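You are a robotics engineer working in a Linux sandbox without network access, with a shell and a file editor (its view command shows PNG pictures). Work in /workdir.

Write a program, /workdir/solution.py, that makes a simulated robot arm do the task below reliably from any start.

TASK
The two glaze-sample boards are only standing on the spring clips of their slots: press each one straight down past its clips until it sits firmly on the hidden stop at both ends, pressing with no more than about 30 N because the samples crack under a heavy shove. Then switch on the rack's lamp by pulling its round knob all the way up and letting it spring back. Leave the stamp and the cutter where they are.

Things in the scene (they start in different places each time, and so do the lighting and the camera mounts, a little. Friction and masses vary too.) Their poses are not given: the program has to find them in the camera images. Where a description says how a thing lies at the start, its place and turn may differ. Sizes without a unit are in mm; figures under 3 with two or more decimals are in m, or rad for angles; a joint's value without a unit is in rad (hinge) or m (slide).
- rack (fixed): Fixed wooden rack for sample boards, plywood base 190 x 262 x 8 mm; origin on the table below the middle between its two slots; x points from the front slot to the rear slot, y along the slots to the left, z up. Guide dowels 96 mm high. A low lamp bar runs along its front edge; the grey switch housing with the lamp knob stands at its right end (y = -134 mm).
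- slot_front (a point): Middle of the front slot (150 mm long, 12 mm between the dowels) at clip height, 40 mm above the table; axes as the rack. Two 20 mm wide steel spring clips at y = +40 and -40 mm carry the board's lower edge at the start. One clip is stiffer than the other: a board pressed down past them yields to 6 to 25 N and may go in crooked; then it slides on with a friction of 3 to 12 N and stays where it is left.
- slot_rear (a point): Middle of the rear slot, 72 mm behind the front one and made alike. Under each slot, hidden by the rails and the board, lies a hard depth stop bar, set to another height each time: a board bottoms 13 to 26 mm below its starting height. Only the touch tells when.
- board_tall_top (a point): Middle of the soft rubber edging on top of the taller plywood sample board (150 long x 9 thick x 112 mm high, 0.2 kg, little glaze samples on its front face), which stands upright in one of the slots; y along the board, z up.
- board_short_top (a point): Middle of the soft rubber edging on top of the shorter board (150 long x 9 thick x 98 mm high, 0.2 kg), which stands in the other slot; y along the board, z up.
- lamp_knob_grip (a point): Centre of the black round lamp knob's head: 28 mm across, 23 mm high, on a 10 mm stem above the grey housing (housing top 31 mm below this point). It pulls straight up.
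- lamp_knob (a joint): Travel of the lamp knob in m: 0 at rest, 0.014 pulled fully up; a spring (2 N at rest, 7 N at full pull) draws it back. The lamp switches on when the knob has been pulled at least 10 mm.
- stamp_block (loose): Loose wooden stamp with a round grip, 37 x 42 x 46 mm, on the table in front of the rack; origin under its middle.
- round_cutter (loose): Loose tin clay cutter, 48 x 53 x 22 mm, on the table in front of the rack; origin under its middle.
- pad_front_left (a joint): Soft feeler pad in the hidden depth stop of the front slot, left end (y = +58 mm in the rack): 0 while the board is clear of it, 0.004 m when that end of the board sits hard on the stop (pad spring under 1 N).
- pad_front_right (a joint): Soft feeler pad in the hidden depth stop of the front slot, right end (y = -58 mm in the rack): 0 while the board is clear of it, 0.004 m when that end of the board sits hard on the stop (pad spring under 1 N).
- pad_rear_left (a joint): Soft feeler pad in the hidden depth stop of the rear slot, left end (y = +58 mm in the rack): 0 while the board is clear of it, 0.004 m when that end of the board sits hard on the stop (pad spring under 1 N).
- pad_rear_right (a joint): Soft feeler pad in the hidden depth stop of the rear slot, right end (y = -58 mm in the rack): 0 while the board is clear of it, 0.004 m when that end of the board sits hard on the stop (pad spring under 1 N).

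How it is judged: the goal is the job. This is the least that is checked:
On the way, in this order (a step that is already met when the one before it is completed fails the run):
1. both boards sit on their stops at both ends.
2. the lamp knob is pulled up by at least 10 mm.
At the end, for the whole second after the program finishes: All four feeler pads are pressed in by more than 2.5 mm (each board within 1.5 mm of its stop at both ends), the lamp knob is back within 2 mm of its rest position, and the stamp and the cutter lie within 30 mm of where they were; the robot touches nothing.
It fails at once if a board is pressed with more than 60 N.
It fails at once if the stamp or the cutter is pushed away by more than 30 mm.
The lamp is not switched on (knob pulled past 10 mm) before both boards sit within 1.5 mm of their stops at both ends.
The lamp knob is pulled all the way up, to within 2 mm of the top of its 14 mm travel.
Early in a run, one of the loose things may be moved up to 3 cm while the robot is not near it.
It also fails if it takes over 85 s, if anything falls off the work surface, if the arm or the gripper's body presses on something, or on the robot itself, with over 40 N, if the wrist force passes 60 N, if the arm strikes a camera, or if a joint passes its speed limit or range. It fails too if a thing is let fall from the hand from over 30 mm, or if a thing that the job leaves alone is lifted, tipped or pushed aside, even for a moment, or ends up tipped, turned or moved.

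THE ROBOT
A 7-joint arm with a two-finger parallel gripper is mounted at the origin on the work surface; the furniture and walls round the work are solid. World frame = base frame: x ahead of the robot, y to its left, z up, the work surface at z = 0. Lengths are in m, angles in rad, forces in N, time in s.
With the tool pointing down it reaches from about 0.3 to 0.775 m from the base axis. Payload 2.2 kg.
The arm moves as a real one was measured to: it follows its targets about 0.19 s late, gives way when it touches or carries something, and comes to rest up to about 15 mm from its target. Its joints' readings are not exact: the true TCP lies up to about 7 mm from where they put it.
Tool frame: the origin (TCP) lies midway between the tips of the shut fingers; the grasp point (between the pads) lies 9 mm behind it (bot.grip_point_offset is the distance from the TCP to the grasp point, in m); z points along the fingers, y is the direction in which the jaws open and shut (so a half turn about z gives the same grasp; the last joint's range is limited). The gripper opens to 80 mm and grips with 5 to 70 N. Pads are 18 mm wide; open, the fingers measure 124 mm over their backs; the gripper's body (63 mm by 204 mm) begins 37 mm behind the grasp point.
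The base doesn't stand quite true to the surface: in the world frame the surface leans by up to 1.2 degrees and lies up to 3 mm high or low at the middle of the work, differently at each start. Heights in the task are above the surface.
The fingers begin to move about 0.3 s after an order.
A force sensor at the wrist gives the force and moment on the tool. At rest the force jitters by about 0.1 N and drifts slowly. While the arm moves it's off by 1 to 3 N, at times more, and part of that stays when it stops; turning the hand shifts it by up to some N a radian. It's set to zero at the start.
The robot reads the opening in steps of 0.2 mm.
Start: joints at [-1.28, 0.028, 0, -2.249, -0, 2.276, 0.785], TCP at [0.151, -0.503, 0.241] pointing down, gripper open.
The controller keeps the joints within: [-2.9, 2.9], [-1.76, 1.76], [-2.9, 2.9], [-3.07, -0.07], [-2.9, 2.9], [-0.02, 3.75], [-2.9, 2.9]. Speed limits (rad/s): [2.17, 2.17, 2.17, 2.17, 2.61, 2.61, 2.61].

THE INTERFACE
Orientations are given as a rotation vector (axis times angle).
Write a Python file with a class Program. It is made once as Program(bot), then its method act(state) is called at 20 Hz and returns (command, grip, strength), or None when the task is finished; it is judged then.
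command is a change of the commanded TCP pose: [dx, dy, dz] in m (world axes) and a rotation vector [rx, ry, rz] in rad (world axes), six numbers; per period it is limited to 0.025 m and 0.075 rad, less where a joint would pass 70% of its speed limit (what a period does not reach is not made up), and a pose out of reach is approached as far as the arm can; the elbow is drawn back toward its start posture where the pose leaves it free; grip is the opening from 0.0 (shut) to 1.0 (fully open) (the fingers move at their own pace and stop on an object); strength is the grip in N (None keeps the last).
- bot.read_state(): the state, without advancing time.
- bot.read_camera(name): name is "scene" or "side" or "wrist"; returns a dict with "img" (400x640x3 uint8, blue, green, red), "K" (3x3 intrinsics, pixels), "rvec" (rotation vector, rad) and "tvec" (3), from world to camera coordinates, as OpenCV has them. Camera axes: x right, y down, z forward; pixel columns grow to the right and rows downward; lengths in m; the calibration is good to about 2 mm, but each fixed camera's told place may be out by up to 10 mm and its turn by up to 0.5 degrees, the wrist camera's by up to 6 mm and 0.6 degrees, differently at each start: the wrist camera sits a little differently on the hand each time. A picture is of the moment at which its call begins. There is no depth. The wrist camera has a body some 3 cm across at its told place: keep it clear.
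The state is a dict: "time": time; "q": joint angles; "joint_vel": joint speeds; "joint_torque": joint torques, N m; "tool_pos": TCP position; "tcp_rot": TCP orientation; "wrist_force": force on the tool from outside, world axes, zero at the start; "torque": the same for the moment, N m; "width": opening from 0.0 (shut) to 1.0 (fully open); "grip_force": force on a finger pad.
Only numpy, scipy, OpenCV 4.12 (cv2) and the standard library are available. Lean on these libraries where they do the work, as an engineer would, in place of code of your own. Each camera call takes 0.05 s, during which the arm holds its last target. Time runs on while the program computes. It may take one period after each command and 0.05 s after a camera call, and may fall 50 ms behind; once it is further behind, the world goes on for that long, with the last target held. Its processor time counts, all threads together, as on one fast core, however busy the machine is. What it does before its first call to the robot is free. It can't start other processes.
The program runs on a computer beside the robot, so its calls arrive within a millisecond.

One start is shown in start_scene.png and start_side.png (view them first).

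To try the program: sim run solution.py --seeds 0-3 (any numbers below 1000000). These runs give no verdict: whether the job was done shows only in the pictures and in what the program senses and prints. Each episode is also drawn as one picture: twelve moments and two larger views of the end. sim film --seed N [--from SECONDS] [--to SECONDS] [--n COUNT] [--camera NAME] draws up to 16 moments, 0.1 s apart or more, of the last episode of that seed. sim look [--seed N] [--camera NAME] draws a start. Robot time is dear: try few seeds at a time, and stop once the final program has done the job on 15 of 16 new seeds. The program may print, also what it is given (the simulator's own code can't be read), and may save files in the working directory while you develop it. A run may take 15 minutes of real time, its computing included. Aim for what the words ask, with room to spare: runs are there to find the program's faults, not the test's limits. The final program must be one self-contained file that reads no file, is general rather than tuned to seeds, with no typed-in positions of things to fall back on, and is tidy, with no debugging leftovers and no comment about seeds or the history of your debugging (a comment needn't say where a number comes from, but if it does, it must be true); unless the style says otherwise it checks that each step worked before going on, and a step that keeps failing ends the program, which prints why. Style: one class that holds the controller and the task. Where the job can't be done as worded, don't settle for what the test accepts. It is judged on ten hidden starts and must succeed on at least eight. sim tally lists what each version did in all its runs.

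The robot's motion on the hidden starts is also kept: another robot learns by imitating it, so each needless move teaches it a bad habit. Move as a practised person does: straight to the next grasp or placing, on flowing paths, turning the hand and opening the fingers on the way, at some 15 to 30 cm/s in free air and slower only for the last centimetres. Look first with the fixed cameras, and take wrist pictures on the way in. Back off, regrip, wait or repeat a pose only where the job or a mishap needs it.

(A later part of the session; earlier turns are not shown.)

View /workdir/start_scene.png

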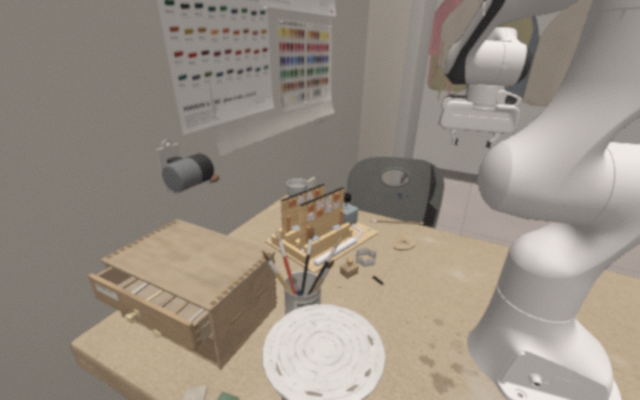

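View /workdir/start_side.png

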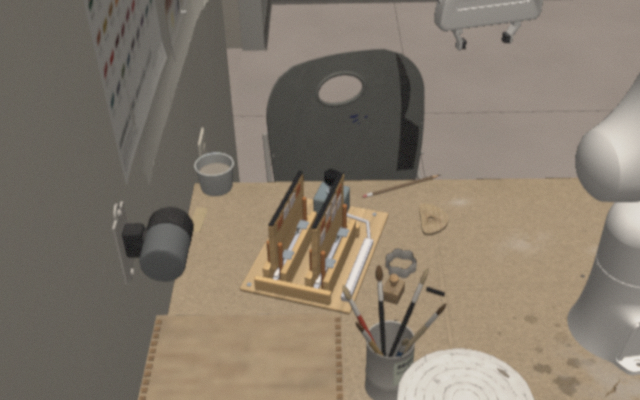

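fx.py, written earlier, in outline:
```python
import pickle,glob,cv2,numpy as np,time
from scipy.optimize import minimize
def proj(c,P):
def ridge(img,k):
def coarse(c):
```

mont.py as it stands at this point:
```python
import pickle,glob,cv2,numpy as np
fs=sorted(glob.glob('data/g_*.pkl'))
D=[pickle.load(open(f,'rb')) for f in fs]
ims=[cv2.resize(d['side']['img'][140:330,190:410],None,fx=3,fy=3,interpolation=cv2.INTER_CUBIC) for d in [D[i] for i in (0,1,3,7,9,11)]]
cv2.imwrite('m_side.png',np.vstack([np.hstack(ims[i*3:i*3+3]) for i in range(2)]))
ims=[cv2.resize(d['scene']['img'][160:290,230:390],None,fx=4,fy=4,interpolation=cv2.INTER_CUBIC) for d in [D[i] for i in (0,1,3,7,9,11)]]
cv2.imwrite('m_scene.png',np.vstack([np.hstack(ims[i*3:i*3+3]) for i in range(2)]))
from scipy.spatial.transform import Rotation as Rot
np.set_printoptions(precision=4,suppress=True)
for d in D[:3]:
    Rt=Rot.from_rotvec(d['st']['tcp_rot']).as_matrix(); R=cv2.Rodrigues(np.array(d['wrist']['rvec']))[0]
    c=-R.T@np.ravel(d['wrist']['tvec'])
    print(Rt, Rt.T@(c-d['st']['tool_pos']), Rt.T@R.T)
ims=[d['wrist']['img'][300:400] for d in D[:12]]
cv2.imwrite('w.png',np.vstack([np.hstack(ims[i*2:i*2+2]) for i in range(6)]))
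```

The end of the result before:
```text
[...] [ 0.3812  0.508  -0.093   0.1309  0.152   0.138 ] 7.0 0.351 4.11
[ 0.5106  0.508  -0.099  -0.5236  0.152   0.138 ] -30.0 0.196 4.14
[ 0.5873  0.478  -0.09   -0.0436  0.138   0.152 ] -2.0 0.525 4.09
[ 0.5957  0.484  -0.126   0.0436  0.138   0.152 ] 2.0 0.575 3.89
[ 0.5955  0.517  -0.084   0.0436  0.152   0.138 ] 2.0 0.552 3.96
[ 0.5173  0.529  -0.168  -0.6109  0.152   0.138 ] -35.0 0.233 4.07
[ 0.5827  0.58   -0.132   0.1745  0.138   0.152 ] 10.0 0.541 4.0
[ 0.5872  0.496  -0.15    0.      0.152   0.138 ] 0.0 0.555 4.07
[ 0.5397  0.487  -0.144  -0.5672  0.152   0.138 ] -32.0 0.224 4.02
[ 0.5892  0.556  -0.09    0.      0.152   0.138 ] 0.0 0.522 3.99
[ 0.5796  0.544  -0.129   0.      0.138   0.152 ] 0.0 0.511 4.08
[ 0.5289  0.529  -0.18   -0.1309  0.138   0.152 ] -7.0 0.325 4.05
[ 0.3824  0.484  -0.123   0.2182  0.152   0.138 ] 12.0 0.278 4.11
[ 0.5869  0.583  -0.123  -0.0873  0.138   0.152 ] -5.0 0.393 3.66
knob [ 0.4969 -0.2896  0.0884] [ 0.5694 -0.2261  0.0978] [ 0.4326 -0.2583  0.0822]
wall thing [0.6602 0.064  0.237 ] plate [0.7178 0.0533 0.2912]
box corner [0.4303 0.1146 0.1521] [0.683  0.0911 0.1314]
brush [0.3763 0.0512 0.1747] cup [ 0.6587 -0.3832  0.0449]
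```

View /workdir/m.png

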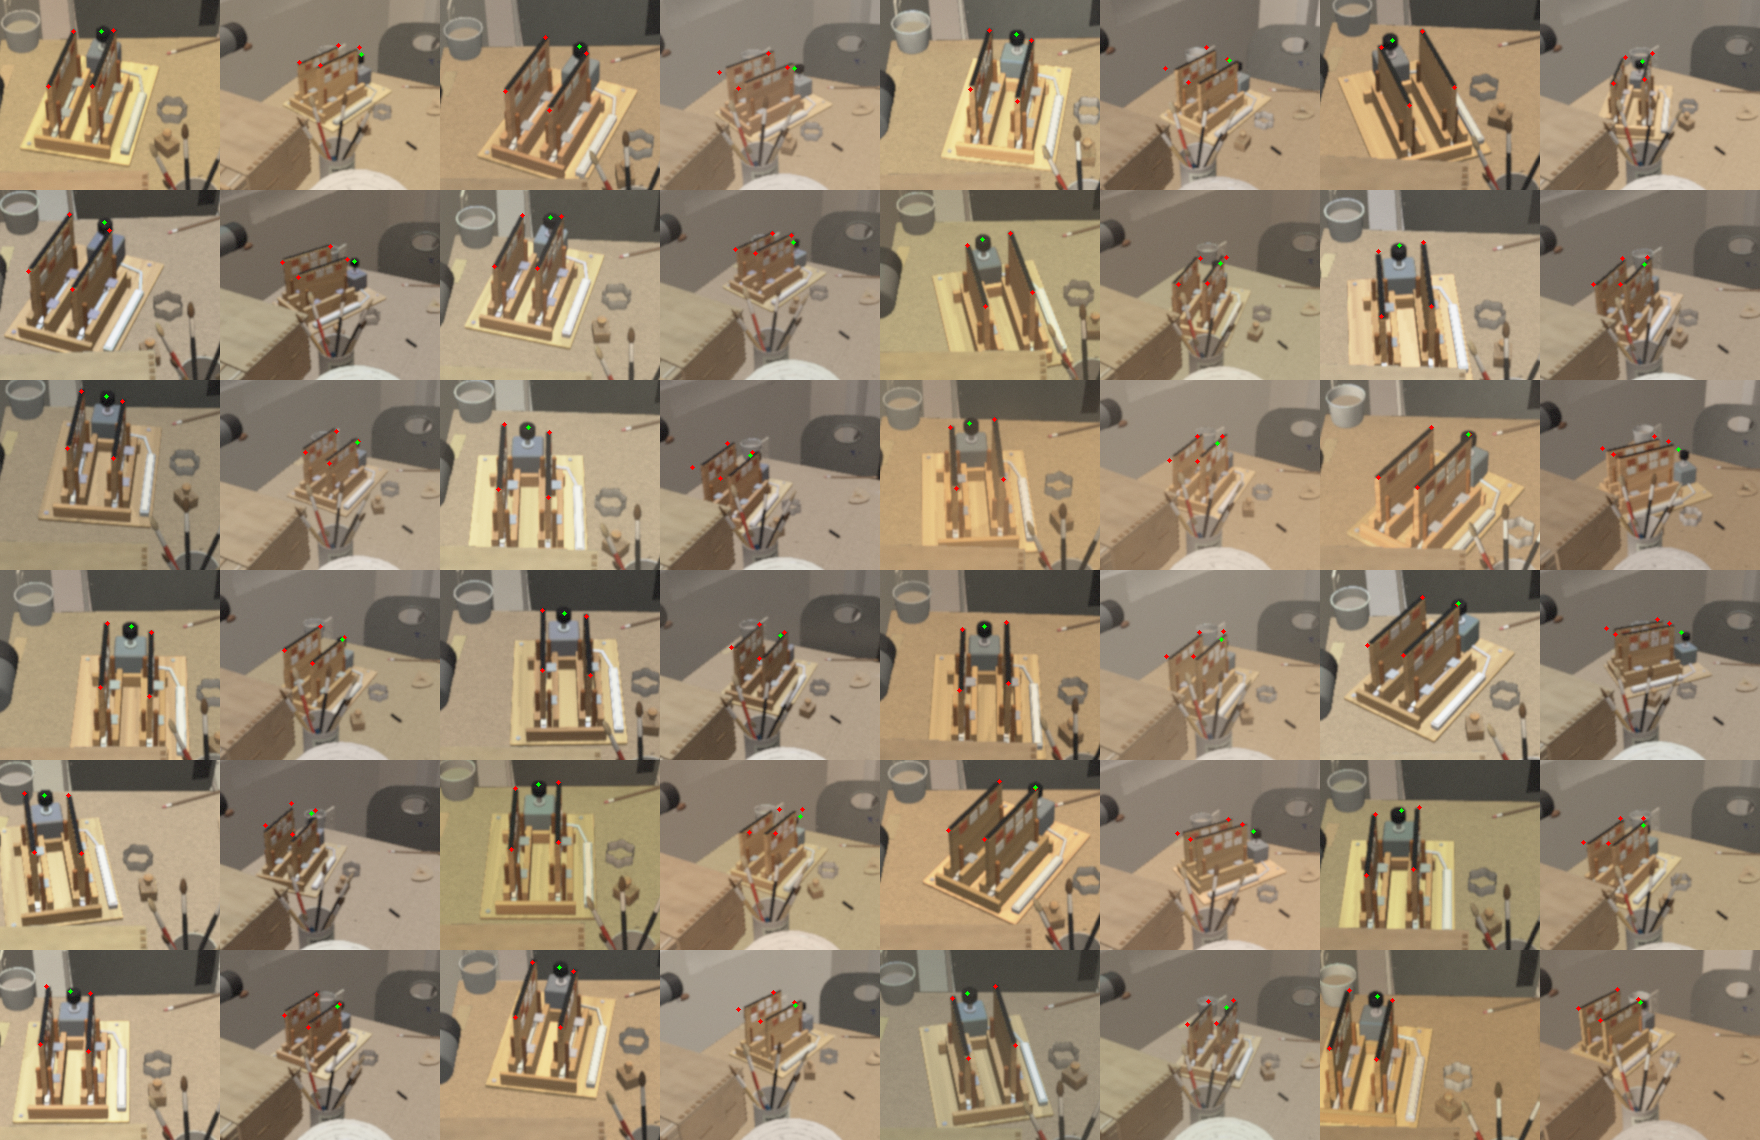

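```bash
cd /workdir; cat > ortho.py <<'E'
from fx import *
# averaged plane-sweep over all starts
def plane(n,f):
    return np.mean([cv2.remap(d[n]['img'],proj(d[n],f).astype(np.float32),None,cv2.INTER_LINEAR) for d in D],0).astype(np.uint8)
xs=np.arange(0.3,0.85,.001); ys=np.arange(-0.5,0.3,.001)
X,Y=np.meshgrid(xs,ys); out=[]
for z in (0,0.235):
  P=np.dstack([X,Y,0*X+z])
  for n in('side','scene'):
    im=plane(n,P)
    for x in np.arange(.3,.85,.05): cv2.line(im,(int(round((x-.3)*1000)),0),(int(round((x-.3)*1000)),800),(255,0,0) if abs(x-.7)>.01 else (0,0,255),1)
    for y in np.arange(-.5,.3,.1): cv2.line(im,(0,int(round((y+.5)*1000))),(550,int(round((y+.5)*1000))),(255,0,0) if abs(y)>.01 else (0,0,255),1)
    out.append(im)
cv2.imwrite('m.png',np.hstack(out))
ys=np.arange(-0.5,0.2,.002); zs=np.arange(0.65,0.0,-.002); Y,Z=np.meshgrid(ys,zs); out=[]
for x in (0.70,0.72,0.74,0.76,0.78):
    P=np.dstack([0*Y+x,Y,Z]); out.append(np.vstack([plane(n,P) for n in('side','scene')]))
cv2.imwrite('w.png',np.hstack(out))
E
python3 ortho.py
```

View /workdir/m.png

View /workdir/w.png

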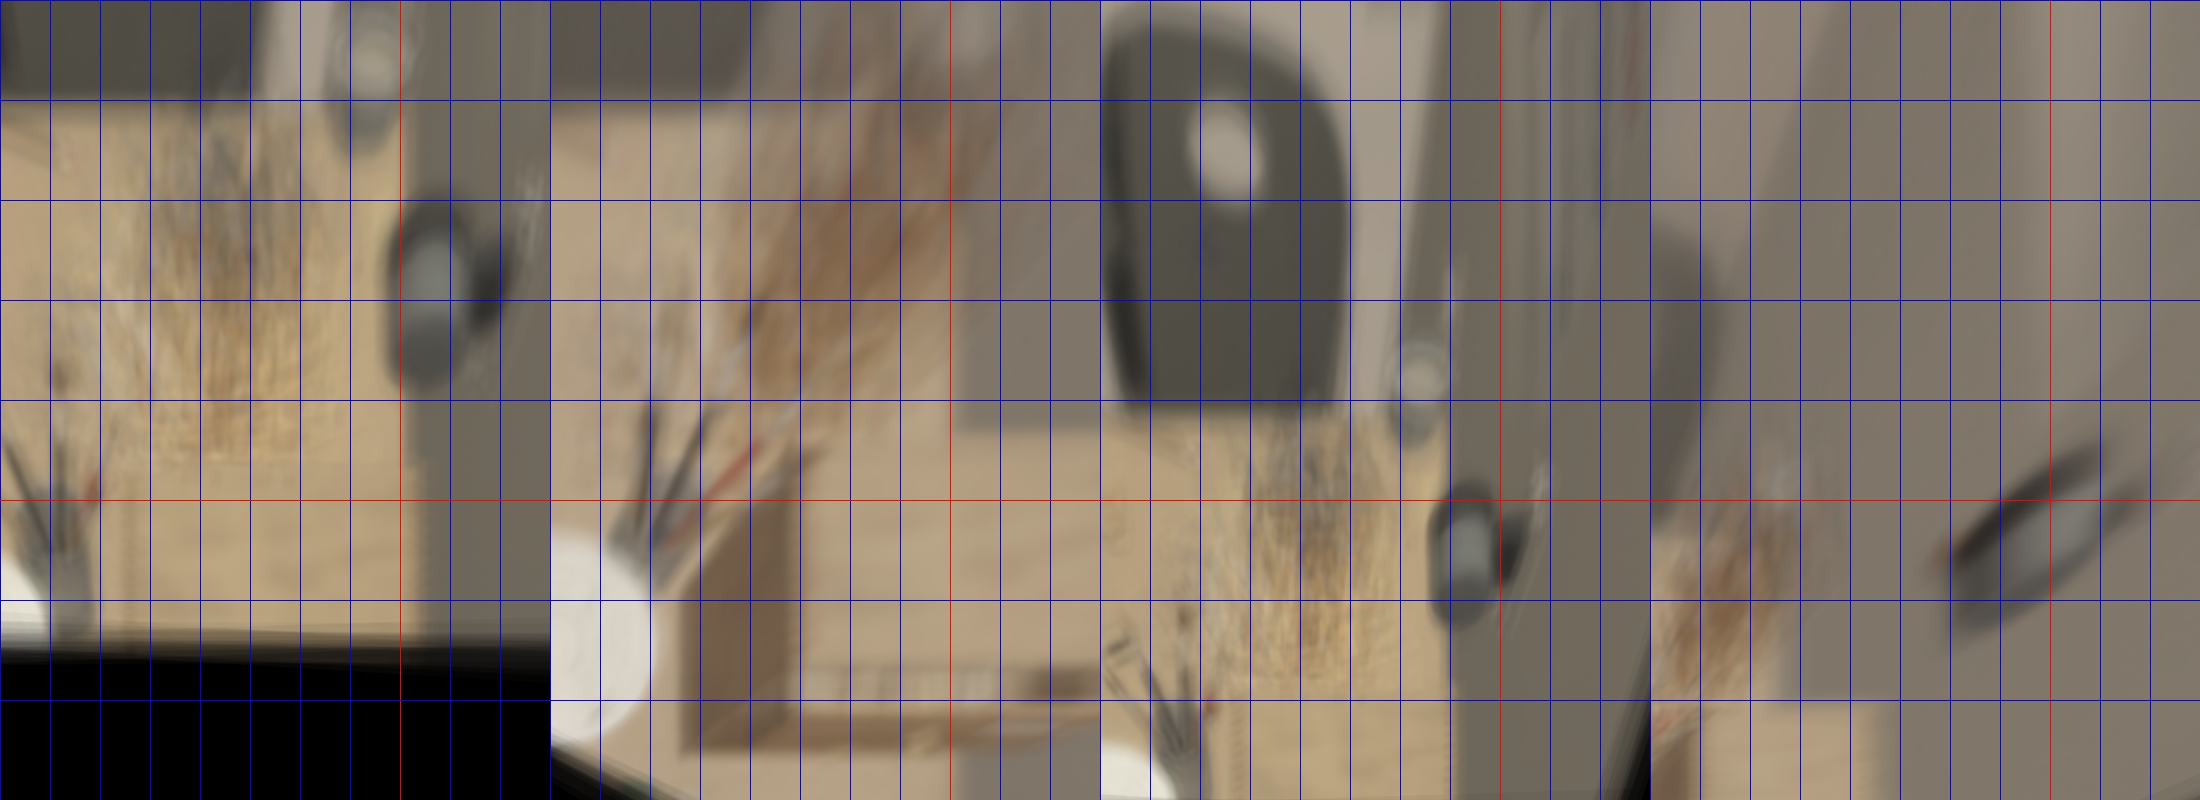

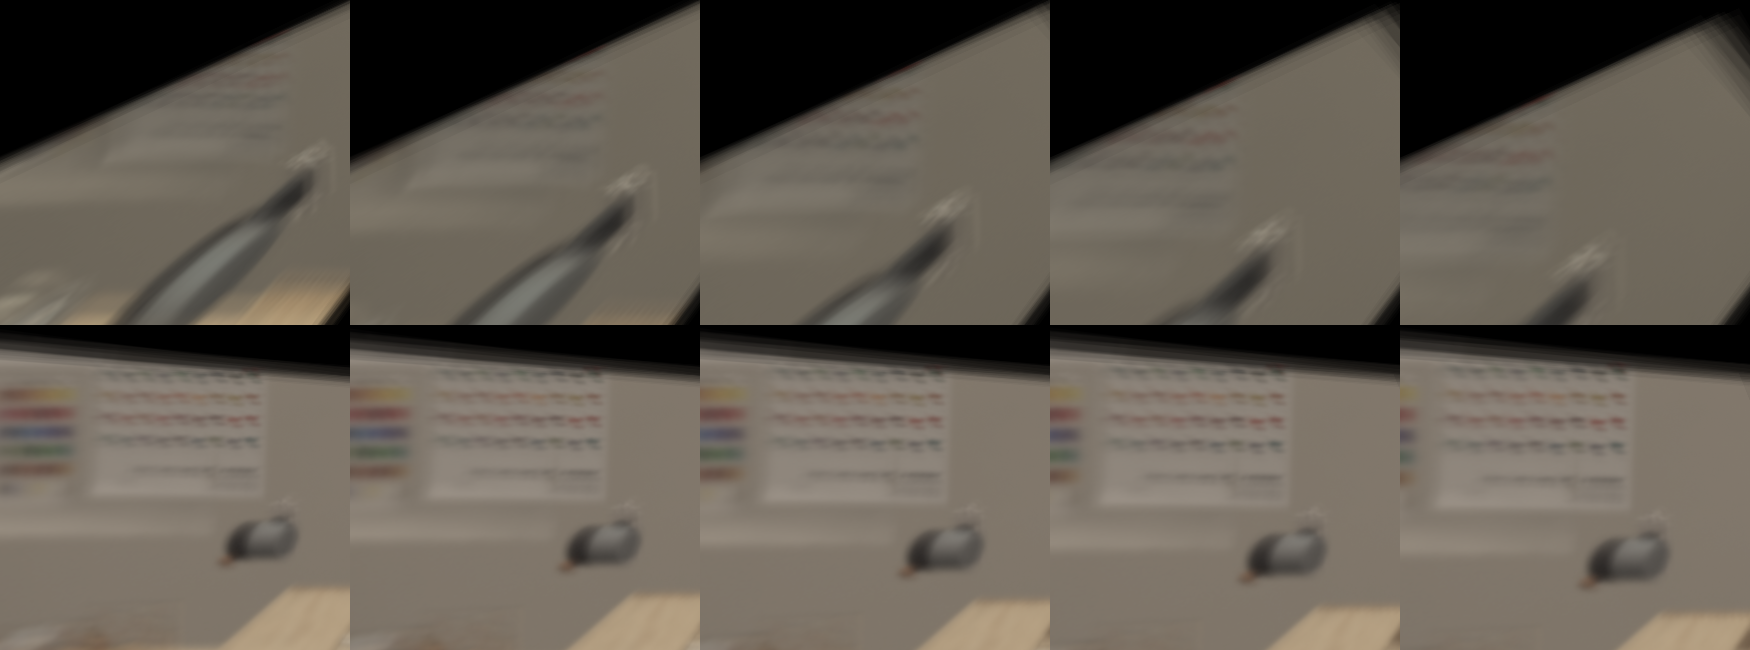

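```bash
cd /workdir; cat > ex1.py <<'E'
import numpy as np, pickle, cv2
from scipy.spatial.transform import Rotation as Rot
TAB={0.4449:(0,0.529,-0.153,-0.218),0.4493:(23,0.583,-0.123,-0.087),0.4252:(3,0.514,-0.105,0.3927)}
def down(y): return Rot.from_euler('z',y)*Rot.from_euler('x',np.pi)
class Program:
    def __init__(s,bot):
        s.bot=bot; s.g=s.run(); s.log=[]; s.pics=[]
    def act(s,st):
        s.st=st
        r=next(s.g,None)
        if r is None: pickle.dump((s.log,s.pics),open('data/e1_%d.pkl'%s.seed,'wb'))
        else: s.log.append((st,s.p.copy(),s.R.as_rotvec()))
        return r
    def go(s,p,R,T,pic=0,grip=1.):
        p0,R0=s.p.copy(),s.R; t0=s.st['time']; dr=(R*R0.inv()).as_rotvec(); i=0
        while True:
            u=min(1,(s.st['time']+.05-t0)/T); w=u*u*(3-2*u)
            pn=p0+(p-p0)*w; Rn=Rot.from_rotvec(dr*w)*R0
            c=np.r_[pn-s.p,(Rn*s.R.inv()).as_rotvec()]; s.p,s.R=pn,Rn
            i+=1
            if pic and i%pic==0: s.snap()
            yield c,grip,None
            if u>=1: break
    def snap(s):
        st=s.bot.read_state(); s.pics.append((st,s.bot.read_camera('wrist')))
    def run(s):
        c=s.bot.read_camera('side'); R=cv2.Rodrigues(np.array(c['rvec']))[0]; x=(-R.T@np.ravel(c['tvec']))[0]
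        s.seed,x,y,a=TAB[min(TAB,key=lambda k:abs(k-x))]
        s.p=np.array(s.st['tool_pos']); s.R=Rot.from_rotvec(s.st['tcp_rot']); s.snap()
        ex=np.array([np.cos(a),np.sin(a),0]); ey=np.array([-ex[1],ex[0],0]); o=np.array([x,y,0])
        for p,T,pic in ((o-.036*ex+[0,0,.24],2.8,5),(o-.036*ex+[0,0,.19],.8,0),(o-.134*ey+[0,0,.19],1.2,0)):
            yield from s.go(p,down(a),T,pic)
            yield from s.go(p,down(a),1.)
            s.snap()
        yield from s.go(p,down(a),1.5,10,0.)
E
sim run ex1.py --seeds 0; sim run ex1.py --seeds 3; cat > v1.py <<'E'
import pickle,cv2,numpy as np
from scipy.spatial.transform import Rotation as Rot
np.set_printoptions(precision=4,suppress=True,linewidth=200)
ims=[]
for sd in (0,3):
    log,pics=pickle.load(open(f'data/e1_{sd}.pkl','rb'))
    print(len(pics))
    ims+=[pics[i][1]['img'] for i in (-9,-8,-6,-5,-4,-1)]
    if sd==0:
      for st,p,r in log[::3]: print(round(st['time'],2),p,(st['tool_pos']-p)*1000,np.degrees((Rot.from_rotvec(st['tcp_rot'])*Rot.from_rotvec(r).inv()).as_rotvec()).round(2),st['wrist_force'].round(1),st['torque'].round(2),round(st['width'],2))
cv2.imwrite('m.png',np.vstack([np.hstack(ims[i*3:i*3+3]) for i in range(4)]))
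E
python3 v1.py
```

View /workdir/m.png

```text
seed 0: ran (10.75 s)
  peaks (forces smoothed over 0.04 s; joint_speed as a share of its limit): {'wrist_N': 1.28, 'joint_speed': 0.18}
seed 0 drawn, picture: /workdir/pics/film_25_0.png
1 run
seed 3: ran (10.75 s)
  peaks (forces smoothed over 0.04 s; joint_speed as a share of its limit): {'wrist_N': 1.26, 'joint_speed': 0.24}
seed 3 drawn, picture: /workdir/pics/film_26_3.png
1 run
15
0.0 [ 0.1504 -0.5012  0.2389] [-0.3249 -0.3368 -0.001 ] [ 0.    0.   -0.06] [0. 0. 0.] [-0.   -0.   -0.01] 1.0
0.25 [ 0.1611 -0.4902  0.239 ] [-10.965  -11.3671  -0.056 ] [ 0.01  0.01 -1.94] [-0.2 -0.3  0.1] [-0.02  0.03 -0.01] 1.0
0.45 [ 0.1791 -0.4715  0.239 ] [-22.1126 -25.2054  -2.825 ] [ 0.36  0.13 -4.26] [-0.1 -0.   0.4] [-0.02  0.02  0.  ] 1.0
0.6 [ 0.1971 -0.4529  0.2391] [-27.9759 -34.5354  -5.5436] [ 0.78  0.3  -5.65] [-1.3 -0.8 -0.2] [-0.07  0.04  0.  ] 1.0
0.8 [ 0.2259 -0.423   0.2392] [-33.1077 -42.5649  -5.8533] [ 1.08  0.58 -7.22] [-1.2 -0.4 -0.4] [-0.07  0.06 -0.03] 1.0
1.0 [ 0.2589 -0.3888  0.2393] [-36.6865 -46.53    -4.9738] [ 1.1   0.97 -7.72] [ 0.5  0.5 -0.8] [ 0.   -0.04  0.01] 1.0
1.15 [ 0.2854 -0.3613  0.2394] [-41.8382 -51.0454  -4.2031] [ 0.88  1.23 -8.52] [-0.7 -0.7  0. ] [-0.09  0.08 -0.01] 1.0
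1.35 [ 0.322  -0.3234  0.2395] [-41.5701 -50.4131  -4.082 ] [ 0.67  1.39 -8.6 ] [ 0.   1.5 -1.5] [ 0.05 -0.11 -0.01] 1.0
1.5 [ 0.3495 -0.2949  0.2396] [-44.4803 -52.1321  -3.69  ] [ 0.55  1.4  -8.76] [-0.5  0.5 -0.1] [-0.04  0.04  0.01] 1.0
1.7 [ 0.3851 -0.258   0.2397] [-44.1971 -50.1802  -3.2458] [ 0.32  1.39 -8.72] [-1.  -0.3 -0.2] [-0.04  0.05 -0.01] 1.0
1.9 [ 0.4181 -0.2238  0.2398] [-43.539  -44.3916  -3.3715] [-0.03  1.28 -7.81] [ 0.8  0.3 -0. ] [ 0.07 -0.11  0.01] 1.0
2.05 [ 0.4401 -0.2009  0.2398] [-46.169  -41.1838  -2.5382] [-0.34  1.17 -7.55] [-0.1 -0.4 -0. ] [-0.04  0.06  0.01] 1.0
2.25 [ 0.4649 -0.1752  0.2399] [-40.3546 -31.7323   0.4889] [-0.53  0.63 -6.3 ] [0.5 0.7 0.8] [ 0.1  -0.08  0.  ] 1.0
2.4 [ 0.4791 -0.1605  0.24  ] [-36.0734 -26.7439   0.8802] [-0.3  0.3 -5.6] [-0.7 -0.4 -0.7] [0.01 0.03 0.01] 1.0
2.6 [ 0.491  -0.1482  0.24  ] [-25.3536 -15.7685   0.1211] [ 0.24 -0.06 -4.21] [-0.9 -0.6 -0.3] [0.04 0.02 0.01] 1.0
2.8 [ 0.4939 -0.1452  0.24  ] [-12.9432  -4.7289  -0.7006] [ 0.33 -0.23 -2.1 ] [ 0.2  0.1 -0.7] [ 0.03 -0.01  0.01] 1.0
2.95 [ 0.4939 -0.1452  0.24  ] [-7.1783  0.7241 -1.4513] [ 0.42 -0.27 -1.18] [-0.2  0.1  0.2] [0.04 0.01 0.01] 1.0
3.1 [ 0.4939 -0.1452  0.24  ] [-5.6748  1.5634 -1.8169] [ 0.44 -0.27 -0.98] [-0.4  0.1 -0.1] [0.02 0.03 0.  ] 1.0
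3.25 [ 0.4939 -0.1452  0.24  ] [-5.7312  0.7705 -1.7775] [ 0.44 -0.28 -1.  ] [-0.5 -0.4 -0. ] [ 0.01  0.04 -0.  ] 1.0
3.4 [ 0.4939 -0.1452  0.24  ] [-5.7936  0.4955 -1.7324] [ 0.45 -0.29 -1.  ] [-0.7 -0.2 -0.1] [ 0.01  0.03 -0.01] 1.0
3.55 [ 0.4939 -0.1452  0.24  ] [-5.7477  0.6318 -1.7015] [ 0.45 -0.29 -0.98] [-0.6 -0.2 -0.1] [-0.    0.02  0.03] 1.0
3.7 [ 0.4939 -0.1452  0.24  ] [-5.7177  0.7205 -1.6737] [ 0.46 -0.3  -0.97] [-0.8 -0.1 -0.1] [-0.01  0.05 -0.  ] 1.0
3.85 [ 0.4939 -0.1452  0.24  ] [-5.7127  0.719  -1.6483] [ 0.46 -0.3  -0.96] [-0.8 -0.2 -0.1] [0.02 0.05 0.  ] 1.0
4.05 [ 0.4939 -0.1452  0.2322] [-5.7041  0.7308  6.1891] [ 0.47 -0.3  -0.96] [-0.7 -0.2 -0.1] [0.02 0.04 0.01] 1.0
4.2 [ 0.4939 -0.1452  0.2197] [-5.9917  0.7925 17.1588] [ 0.51 -0.13 -0.9 ] [-0.5 -0.3  0.7] [0.   0.04 0.  ] 1.0
4.35 [ 0.4939 -0.1452  0.2058] [-5.7689  0.5715 23.9817] [ 0.65  0.24 -0.76] [-0.7 -0.5 -0. ] [-0.01  0.03  0.  ] 1.0
4.5 [ 0.4939 -0.1452  0.1946] [-4.4139 -0.1156 22.4314] [ 0.76  0.32 -0.59] [-0.5 -0.2 -0.1] [-0.    0.01  0.01] 1.0
4.65 [ 0.4939 -0.1452  0.19  ] [-4.1559 -0.4466 12.422 ] [ 0.88  0.45 -0.44] [-0.3 -0.3 -0.5] [-0.01  0.02  0.01] 1.0
4.8 [ 0.4939 -0.1452  0.19  ] [-4.0718 -0.5166  2.096 ] [ 1.    0.6  -0.35] [-0.9 -0.4 -0.8] [-0.01  0.01  0.01] 1.0
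4.95 [ 0.4939 -0.1452  0.19  ] [-3.8459 -0.5131 -0.9609] [ 1.04  0.66 -0.34] [-0.6 -0.  -0.3] [ 0. -0. -0.] 1.0
5.1 [ 0.4939 -0.1452  0.19  ] [-3.673  -0.4515 -0.9705] [ 0.99  0.64 -0.32] [-0.8 -0.2 -0.1] [-0.    0.02 -0.  ] 1.0
5.25 [ 0.4939 -0.1452  0.19  ] [-3.6317 -0.438  -1.012 ] [ 0.95  0.65 -0.3 ] [-0.8 -0.4  0. ] [-0.  0. -0.] 1.0
5.4 [ 0.4939 -0.1452  0.19  ] [-3.6499 -0.5238 -1.0601] [ 0.91  0.66 -0.3 ] [-0.8 -0.  -0.1] [-0.    0.01  0.02] 1.0
5.55 [ 0.4939 -0.1452  0.19  ] [-3.6732 -0.6154 -1.104 ] [ 0.88  0.67 -0.3 ] [-0.7 -0.2  0.2] [-0.02  0.01  0.02] 1.0
5.7 [ 0.4939 -0.1459  0.19  ] [-3.7222  0.0217 -1.1473] [ 0.84  0.68 -0.3 ] [-0.8 -0.2  0.1] [-0.01  0.02  0.01] 1.0
5.9 [ 0.4945 -0.1608  0.19  ] [-4.4156 14.6813 -1.1817] [ 0.8   0.69 -0.31] [-0.6 -0.   0.2] [ 0.03 -0.01  0.01] 1.0
6.05 [ 0.4955 -0.1812  0.19  ] [-6.5434 29.7907 -1.0535] [ 0.73  0.62 -0.66] [-0.6  0.6 -0.1] [0.09 0.01 0.01] 1.0
6.2 [ 0.4966 -0.2059  0.19  ] [-9.0284 40.1901  0.2966] [ 0.56  0.4  -0.77] [-0.9  0.3  0.3] [ 0.06  0.04 -0.  ] 1.0
6.35 [ 0.4977 -0.2317  0.19  ] [-9.3216 44.5281  1.5576] [ 0.35  0.01 -0.77] [-1.1  0.   0.6] [0.05 0.03 0.01] 1.0
6.5 [ 0.4988 -0.2553  0.19  ] [-8.8689 41.8978  1.508 ] [ 0.11 -0.37 -0.78] [-1.8 -0.3 -0.5] [ 0.02  0.04 -0.01] 1.0
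6.65 [ 0.4996 -0.2736  0.19  ] [-7.9265 33.5386  0.6087] [-0.18 -0.73 -0.78] [ 0.1 -0.6 -0.2] [0.   0.06 0.  ] 1.0
6.8 [ 0.5    -0.2831  0.19  ] [-6.8159 20.6236 -0.547 ] [-0.4  -0.87 -0.75] [-1.  -0.8 -0.4] [-0.02  0.06 -0.  ] 1.0
6.95 [ 0.5    -0.2838  0.19  ] [-5.5083  6.1411 -1.3955] [-0.49 -0.82 -0.72] [-0.9 -0.7  0.3] [-0.04  0.06  0.01] 1.0
7.1 [ 0.5    -0.2838  0.19  ] [-4.0044  0.4987 -2.1032] [-0.5  -0.77 -0.68] [-0.7 -0.3  0.1] [-0.01  0.07  0.01] 1.0
7.25 [ 0.5    -0.2838  0.19  ] [-3.3453  0.1087 -2.35  ] [-0.49 -0.74 -0.66] [-0.7  0.1 -0.2] [0.04 0.04 0.02] 1.0
7.4 [ 0.5    -0.2838  0.19  ] [-3.3144  0.0944 -2.2795] [-0.48 -0.74 -0.66] [-0.6  0.1  0. ] [0.08 0.04 0.01] 1.0
7.55 [ 0.5    -0.2838  0.19  ] [-3.3174  0.0934 -2.2781] [-0.48 -0.74 -0.65] [-0.5  0.1  0. ] [0.05 0.04 0.  ] 1.0
7.7 [ 0.5    -0.2838  0.19  ] [-3.3196  0.0931 -2.2783] [-0.48 -0.74 -0.65] [-0.6 -0.  -0.1] [0.04 0.05 0.01] 1.0
7.85 [ 0.5    -0.2838  0.19  ] [-3.3197  0.0934 -2.2796] [-0.48 -0.74 -0.65] [-0.7 -0.  -0.2] [0.04 0.06 0.01] 1.0
8.05 [ 0.5    -0.2838  0.19  ] [-3.3204  0.0921 -2.2788] [-0.48 -0.74 -0.65] [-0.5  0.2 -0.2] [0.05 0.05 0.  ] 1.0
8.2 [ 0.5    -0.2838  0.19  ] [-3.3209  0.094  -2.2831] [-0.48 -0.74 -0.65] [-0.5  0.1 -0.1] [ 0.04  0.06 -0.  ] 1.0
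8.35 [ 0.5    -0.2838  0.19  ] [-3.3206  0.0952 -2.28  ] [-0.48 -0.74 -0.65] [-0.7 -0.1  0.1] [0.03 0.05 0.  ] 0.97
8.55 [ 0.5    -0.2838  0.19  ] [-3.3201  0.0934 -2.279 ] [-0.48 -0.74 -0.65] [-0.7  0.1 -0.1] [0.03 0.06 0.01] 0.74
8.7 [ 0.5    -0.2838  0.19  ] [-3.3195  0.0946 -2.2791] [-0.48 -0.74 -0.65] [-0.6  0.1 -0. ] [0.05 0.05 0.  ] 0.56
8.85 [ 0.5    -0.2838  0.19  ] [-3.3203  0.0954 -2.2797] [-0.48 -0.74 -0.65] [-0.6  0.  -0.1] [ 0.05  0.06 -0.01] 0.37
9.0 [ 0.5    -0.2838  0.19  ] [-3.3208  0.0934 -2.279 ] [-0.48 -0.74 -0.65] [-0.6  0.  -0.1] [0.03 0.06 0.  ] 0.19
9.2 [ 0.5    -0.2838  0.19  ] [-3.3214  0.0956 -2.281 ] [-0.48 -0.74 -0.65] [-0.6  0.  -0.1] [0.04 0.04 0.02] 0.01
9.35 [ 0.5    -0.2838  0.19  ] [-3.3181  0.0942 -2.2773] [-0.48 -0.74 -0.65] [-0.5 -0.  -0.1] [0.04 0.05 0.01] 0.01
15
```

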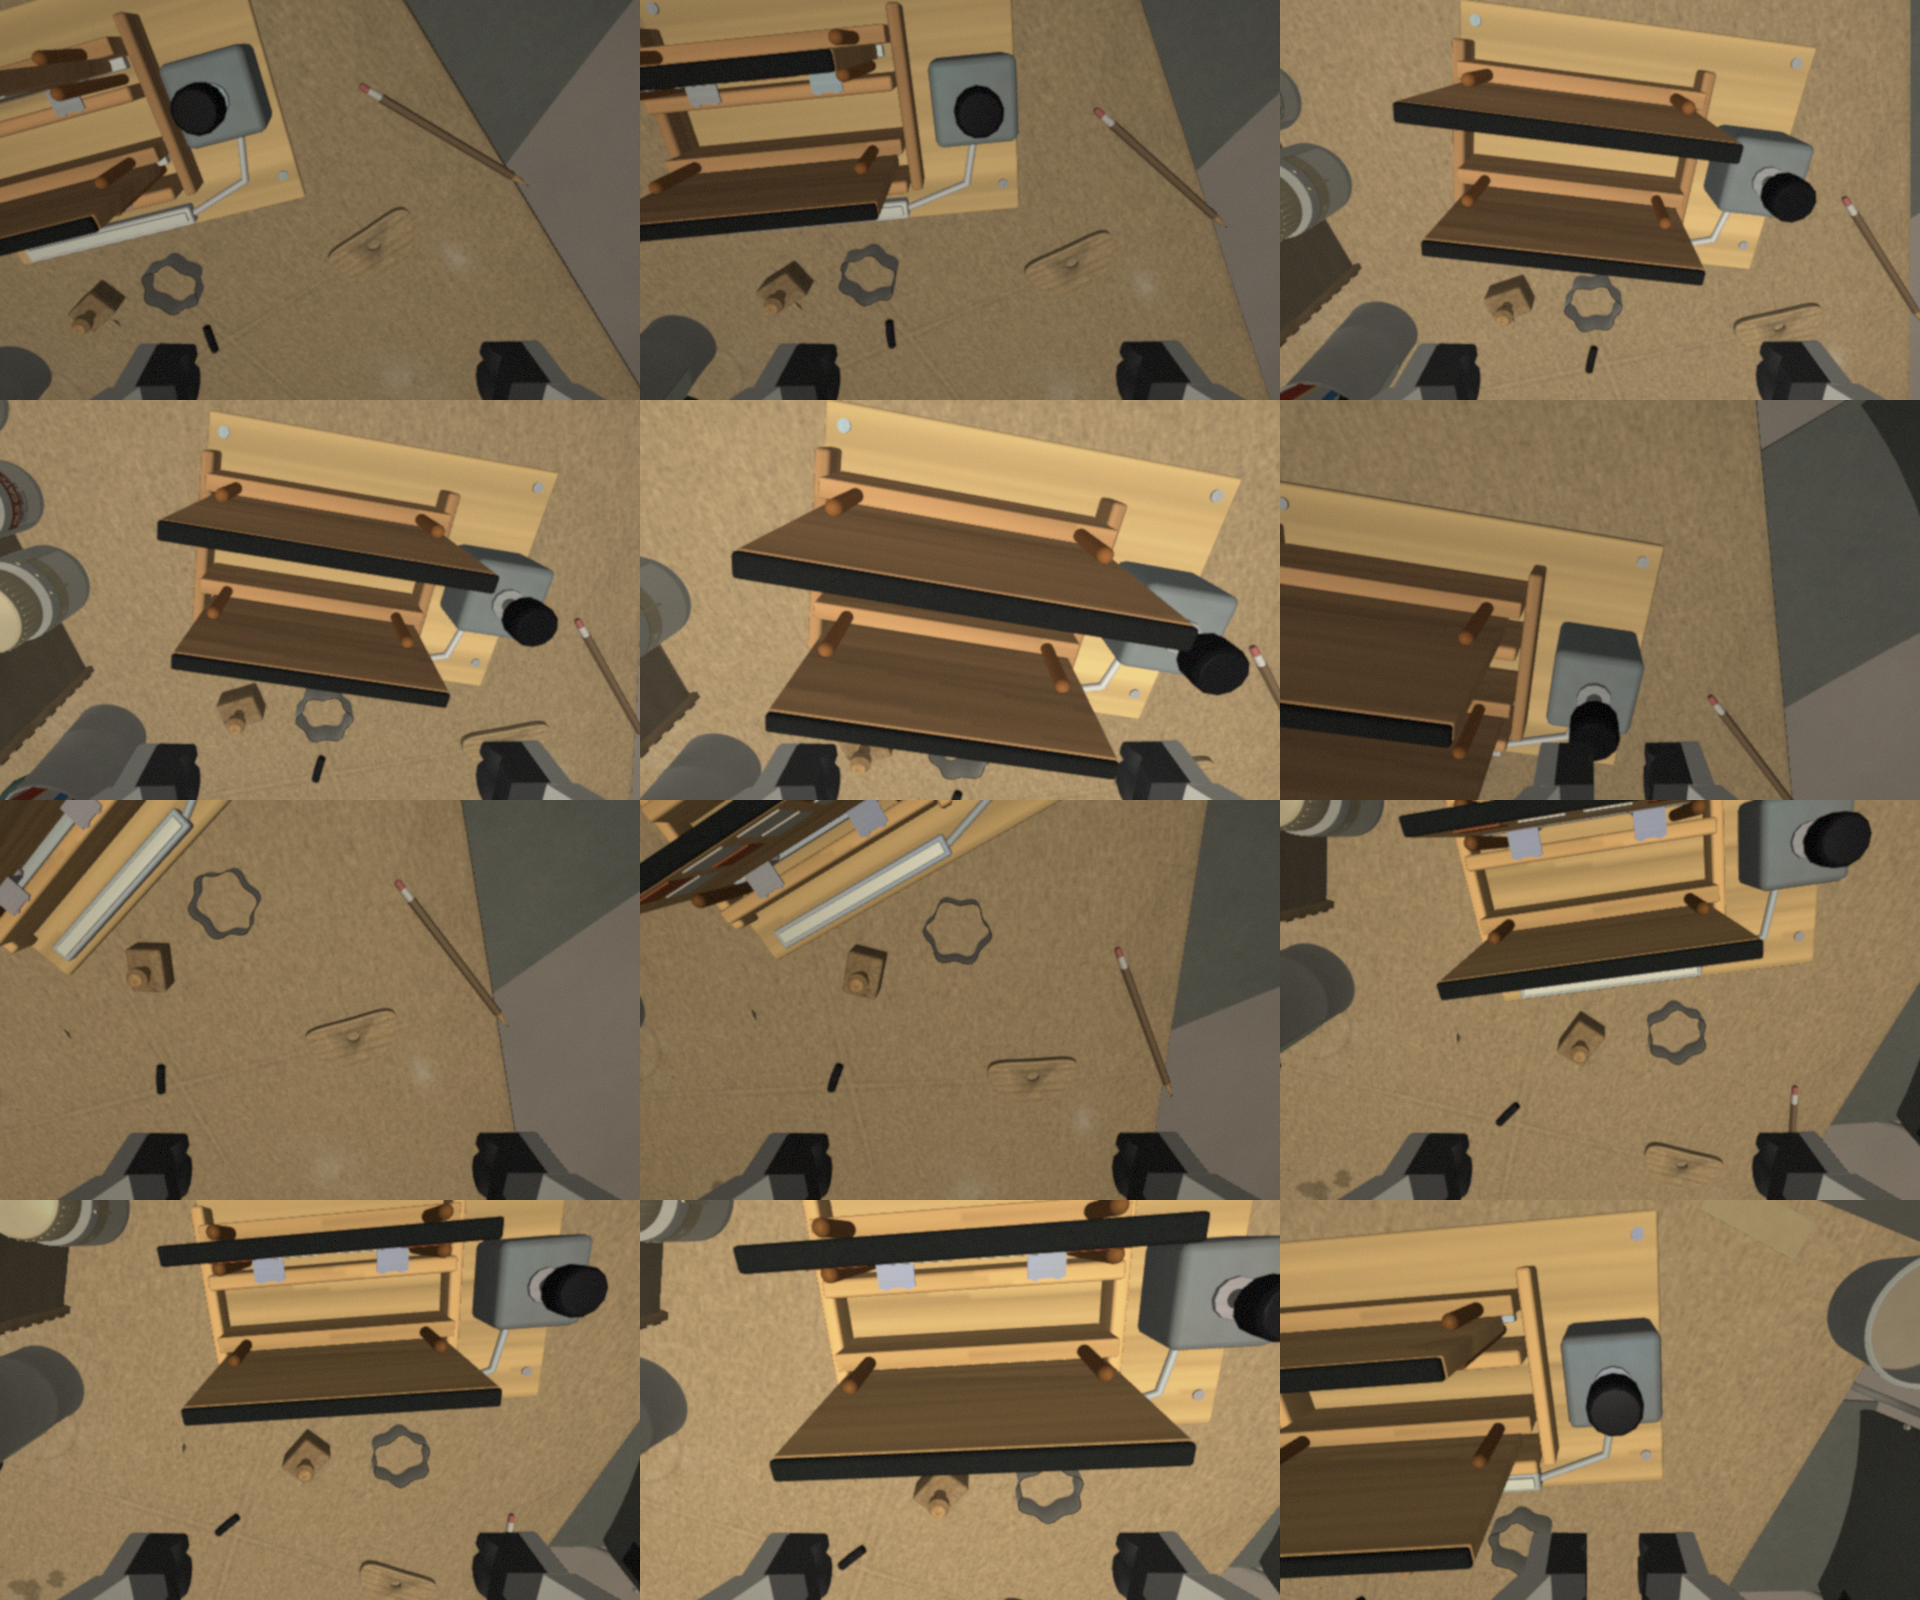

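```bash
cd /workdir; cat > per.py <<'E'
import numpy as np, cv2
from scipy.optimize import least_squares
from scipy.spatial.transform import Rotation as Rot
TOPS=(0.152,0.138)
def turn(y): return Rot.from_euler('z',y).as_matrix()
def view(c,shift=np.zeros(3)):
    R=cv2.Rodrigues(np.array(c['rvec'],float))[0]
    P=np.array(c['K'])@np.c_[R,np.ravel(c['tvec'])-shift]
    return np.log(cv2.GaussianBlur(c['img'][:,:,2].astype(np.float32),(0,0),0.7)+10),P
def project(P,X):
    q=X@P[:,:3].T+P[:,3]; return q[...,:2]/q[...,2:]
def search(v,centre,span,yaws,step,k):
    g,P=v
    r=np.minimum(cv2.morphologyEx(g,cv2.MORPH_BLACKHAT,np.ones((k,k),np.uint8)),0.7)
    n=int((span+0.075)/step); best=[]
    for yaw in yaws:
        A=turn(yaw); line={}
        for h in TOPS:
            o=np.r_[centre[:2],h]-n*step*(A[:,0]+A[:,1])
            H=P@np.r_[np.c_[step*A[:,:2],o],[[0,0,1]]]
            im=cv2.warpPerspective(r,H,(2*n+1,2*n+1),flags=cv2.INTER_LINEAR|cv2.WARP_INVERSE_MAP)
            line[h]=cv2.blur(im,(int(0.009/step)//2*2+1,int(0.15/step)|1),borderType=cv2.BORDER_CONSTANT)
        m=round(0.036/step)
        for hf,hr in (TOPS,TOPS[::-1]):
            a,b=line[hf][:,:-2*m],line[hr][:,2*m:]
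            _,sc,_,(i,j)=cv2.minMaxLoc(np.minimum(a,b)/2+(a+b)/4)
            best.append((sc,np.r_[centre[:2],0]+step*A@[i+m-n,j-n,0],yaw,(hf,hr)))
    return max(best,key=lambda b:b[0]),best
def edges(g,p,nrm,reach):
    s=np.arange(-reach,reach+0.25,0.5)
    pr=cv2.remap(g,(p[:,None]+s[:,None]*nrm[:,None]).astype(np.float32),None,cv2.INTER_LINEAR,borderMode=cv2.BORDER_REPLICATE)
    return pr,s
def tips(c):
    g=cv2.GaussianBlur(c['img'][:,:,2].astype(np.float32),(0,0),0.7)
    return g
E
cat > t1.py <<'E'
from per import *
import pickle,glob,time
np.set_printoptions(precision=4,suppress=True,linewidth=200)
D=[pickle.load(open(f,'rb')) for f in sorted(glob.glob('data/g_*.pkl'))]
for d in D:
    t=time.process_time(); v=view(d['side']); b,al=search(v,np.array([.54,0,0]),0.25,np.radians(np.arange(-60,61,2.)),0.003,11)
    R=cv2.Rodrigues(np.array(d['side']['rvec']))[0]
    print(round((-R.T@np.ravel(d['side']['tvec']))[0],4),round(b[0],3),b[1],np.degrees(b[2]).round(),b[3],round(max(x[0] for x in al if x[3]!=b[3]),3),round(time.process_time()-t,2))
log,pics=pickle.load(open(f'data/e1_3.pkl','rb'))
a=pics[-6][1]['img']; b=pics[-5][1]['img']; c=pics[-1][1]['img']
z=lambda im:cv2.resize(im,None,fx=6,fy=6,interpolation=cv2.INTER_CUBIC)
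gam=lambda im:(255*(im/255.)**.55).astype(np.uint8)
cv2.imwrite('m.png',gam(np.vstack([np.hstack([z(D[4]['wrist']['img'][300:400,100:220]),z(D[4]['wrist']['img'][300:400,450:570]),z(c[160:260,290:380])]),np.hstack([z(b[220:320,110:230]),z(b[220:320,470:590]),z(a[40:140,530:620])])])))
E
python3 t1.py
```

View /workdir/m.png

```text
0.4781 0.442 [ 0.5292 -0.155   0.    ] -14.0 (0.152, 0.138) 0.227 0.14
0.4449 0.46 [ 0.4866 -0.124   0.    ] -22.0 (0.138, 0.152) 0.373 0.15
0.4651 0.488 [ 0.49   -0.1283  0.    ] -10.0 (0.138, 0.152) 0.389 0.14
0.4252 0.487 [0.5187 0.0163 0.    ] 26.0 (0.138, 0.152) 0.457 0.13
0.4724 0.529 [ 0.5474 -0.1259  0.    ] -22.0 (0.138, 0.152) 0.44 0.14
0.4633 0.366 [ 0.5452 -0.1899  0.    ] -14.0 (0.152, 0.138) 0.206 0.14
0.4778 0.338 [ 0.4952 -0.0923  0.    ] 12.0 (0.152, 0.138) 0.235 0.13
0.4362 0.533 [ 0.5267 -0.0776  0.    ] 8.0 (0.152, 0.138) 0.484 0.12
0.4593 0.465 [ 0.5135 -0.1636  0.    ] -4.0 (0.138, 0.152) 0.393 0.14
0.4741 0.466 [ 0.544  -0.0569  0.    ] 4.0 (0.138, 0.152) 0.438 0.14
0.4717 0.345 [ 0.5083 -0.0999  0.    ] 6.0 (0.152, 0.138) 0.334 0.13
0.444 0.446 [ 0.5072 -0.0988  0.    ] -30.0 (0.152, 0.138) 0.235 0.14
0.4832 0.531 [ 0.4798 -0.091   0.    ] -2.0 (0.138, 0.152) 0.511 0.14
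0.4537 0.604 [ 0.4844 -0.128   0.    ] 2.0 (0.138, 0.152) 0.581 0.13
0.4683 0.602 [ 0.5158 -0.0819  0.    ] 2.0 (0.152, 0.138) 0.573 0.14
0.4754 0.475 [ 0.5264 -0.1718  0.    ] -36.0 (0.152, 0.138) 0.246 0.15
0.4818 0.561 [ 0.5796 -0.1308  0.    ] 8.0 (0.138, 0.152) 0.531 0.15
0.4478 0.532 [ 0.4958 -0.1485  0.    ] -2.0 (0.152, 0.138) 0.506 0.15
0.4322 0.497 [ 0.4828 -0.1482  0.    ] -32.0 (0.152, 0.138) 0.289 0.15
0.4429 0.532 [ 0.558 -0.09   0.   ] 0.0 (0.152, 0.138) 0.457 0.15
0.4785 0.539 [ 0.5416 -0.1261  0.    ] -2.0 (0.138, 0.152) 0.488 0.15
0.4518 0.472 [ 0.5294 -0.1833  0.    ] -8.0 (0.138, 0.152) 0.335 0.15
0.4579 0.336 [ 0.487  -0.1312  0.    ] 10.0 (0.152, 0.138) 0.276 0.15
0.4493 0.554 [ 0.5825 -0.1233  0.    ] -4.0 (0.138, 0.152) 0.402 0.15
```

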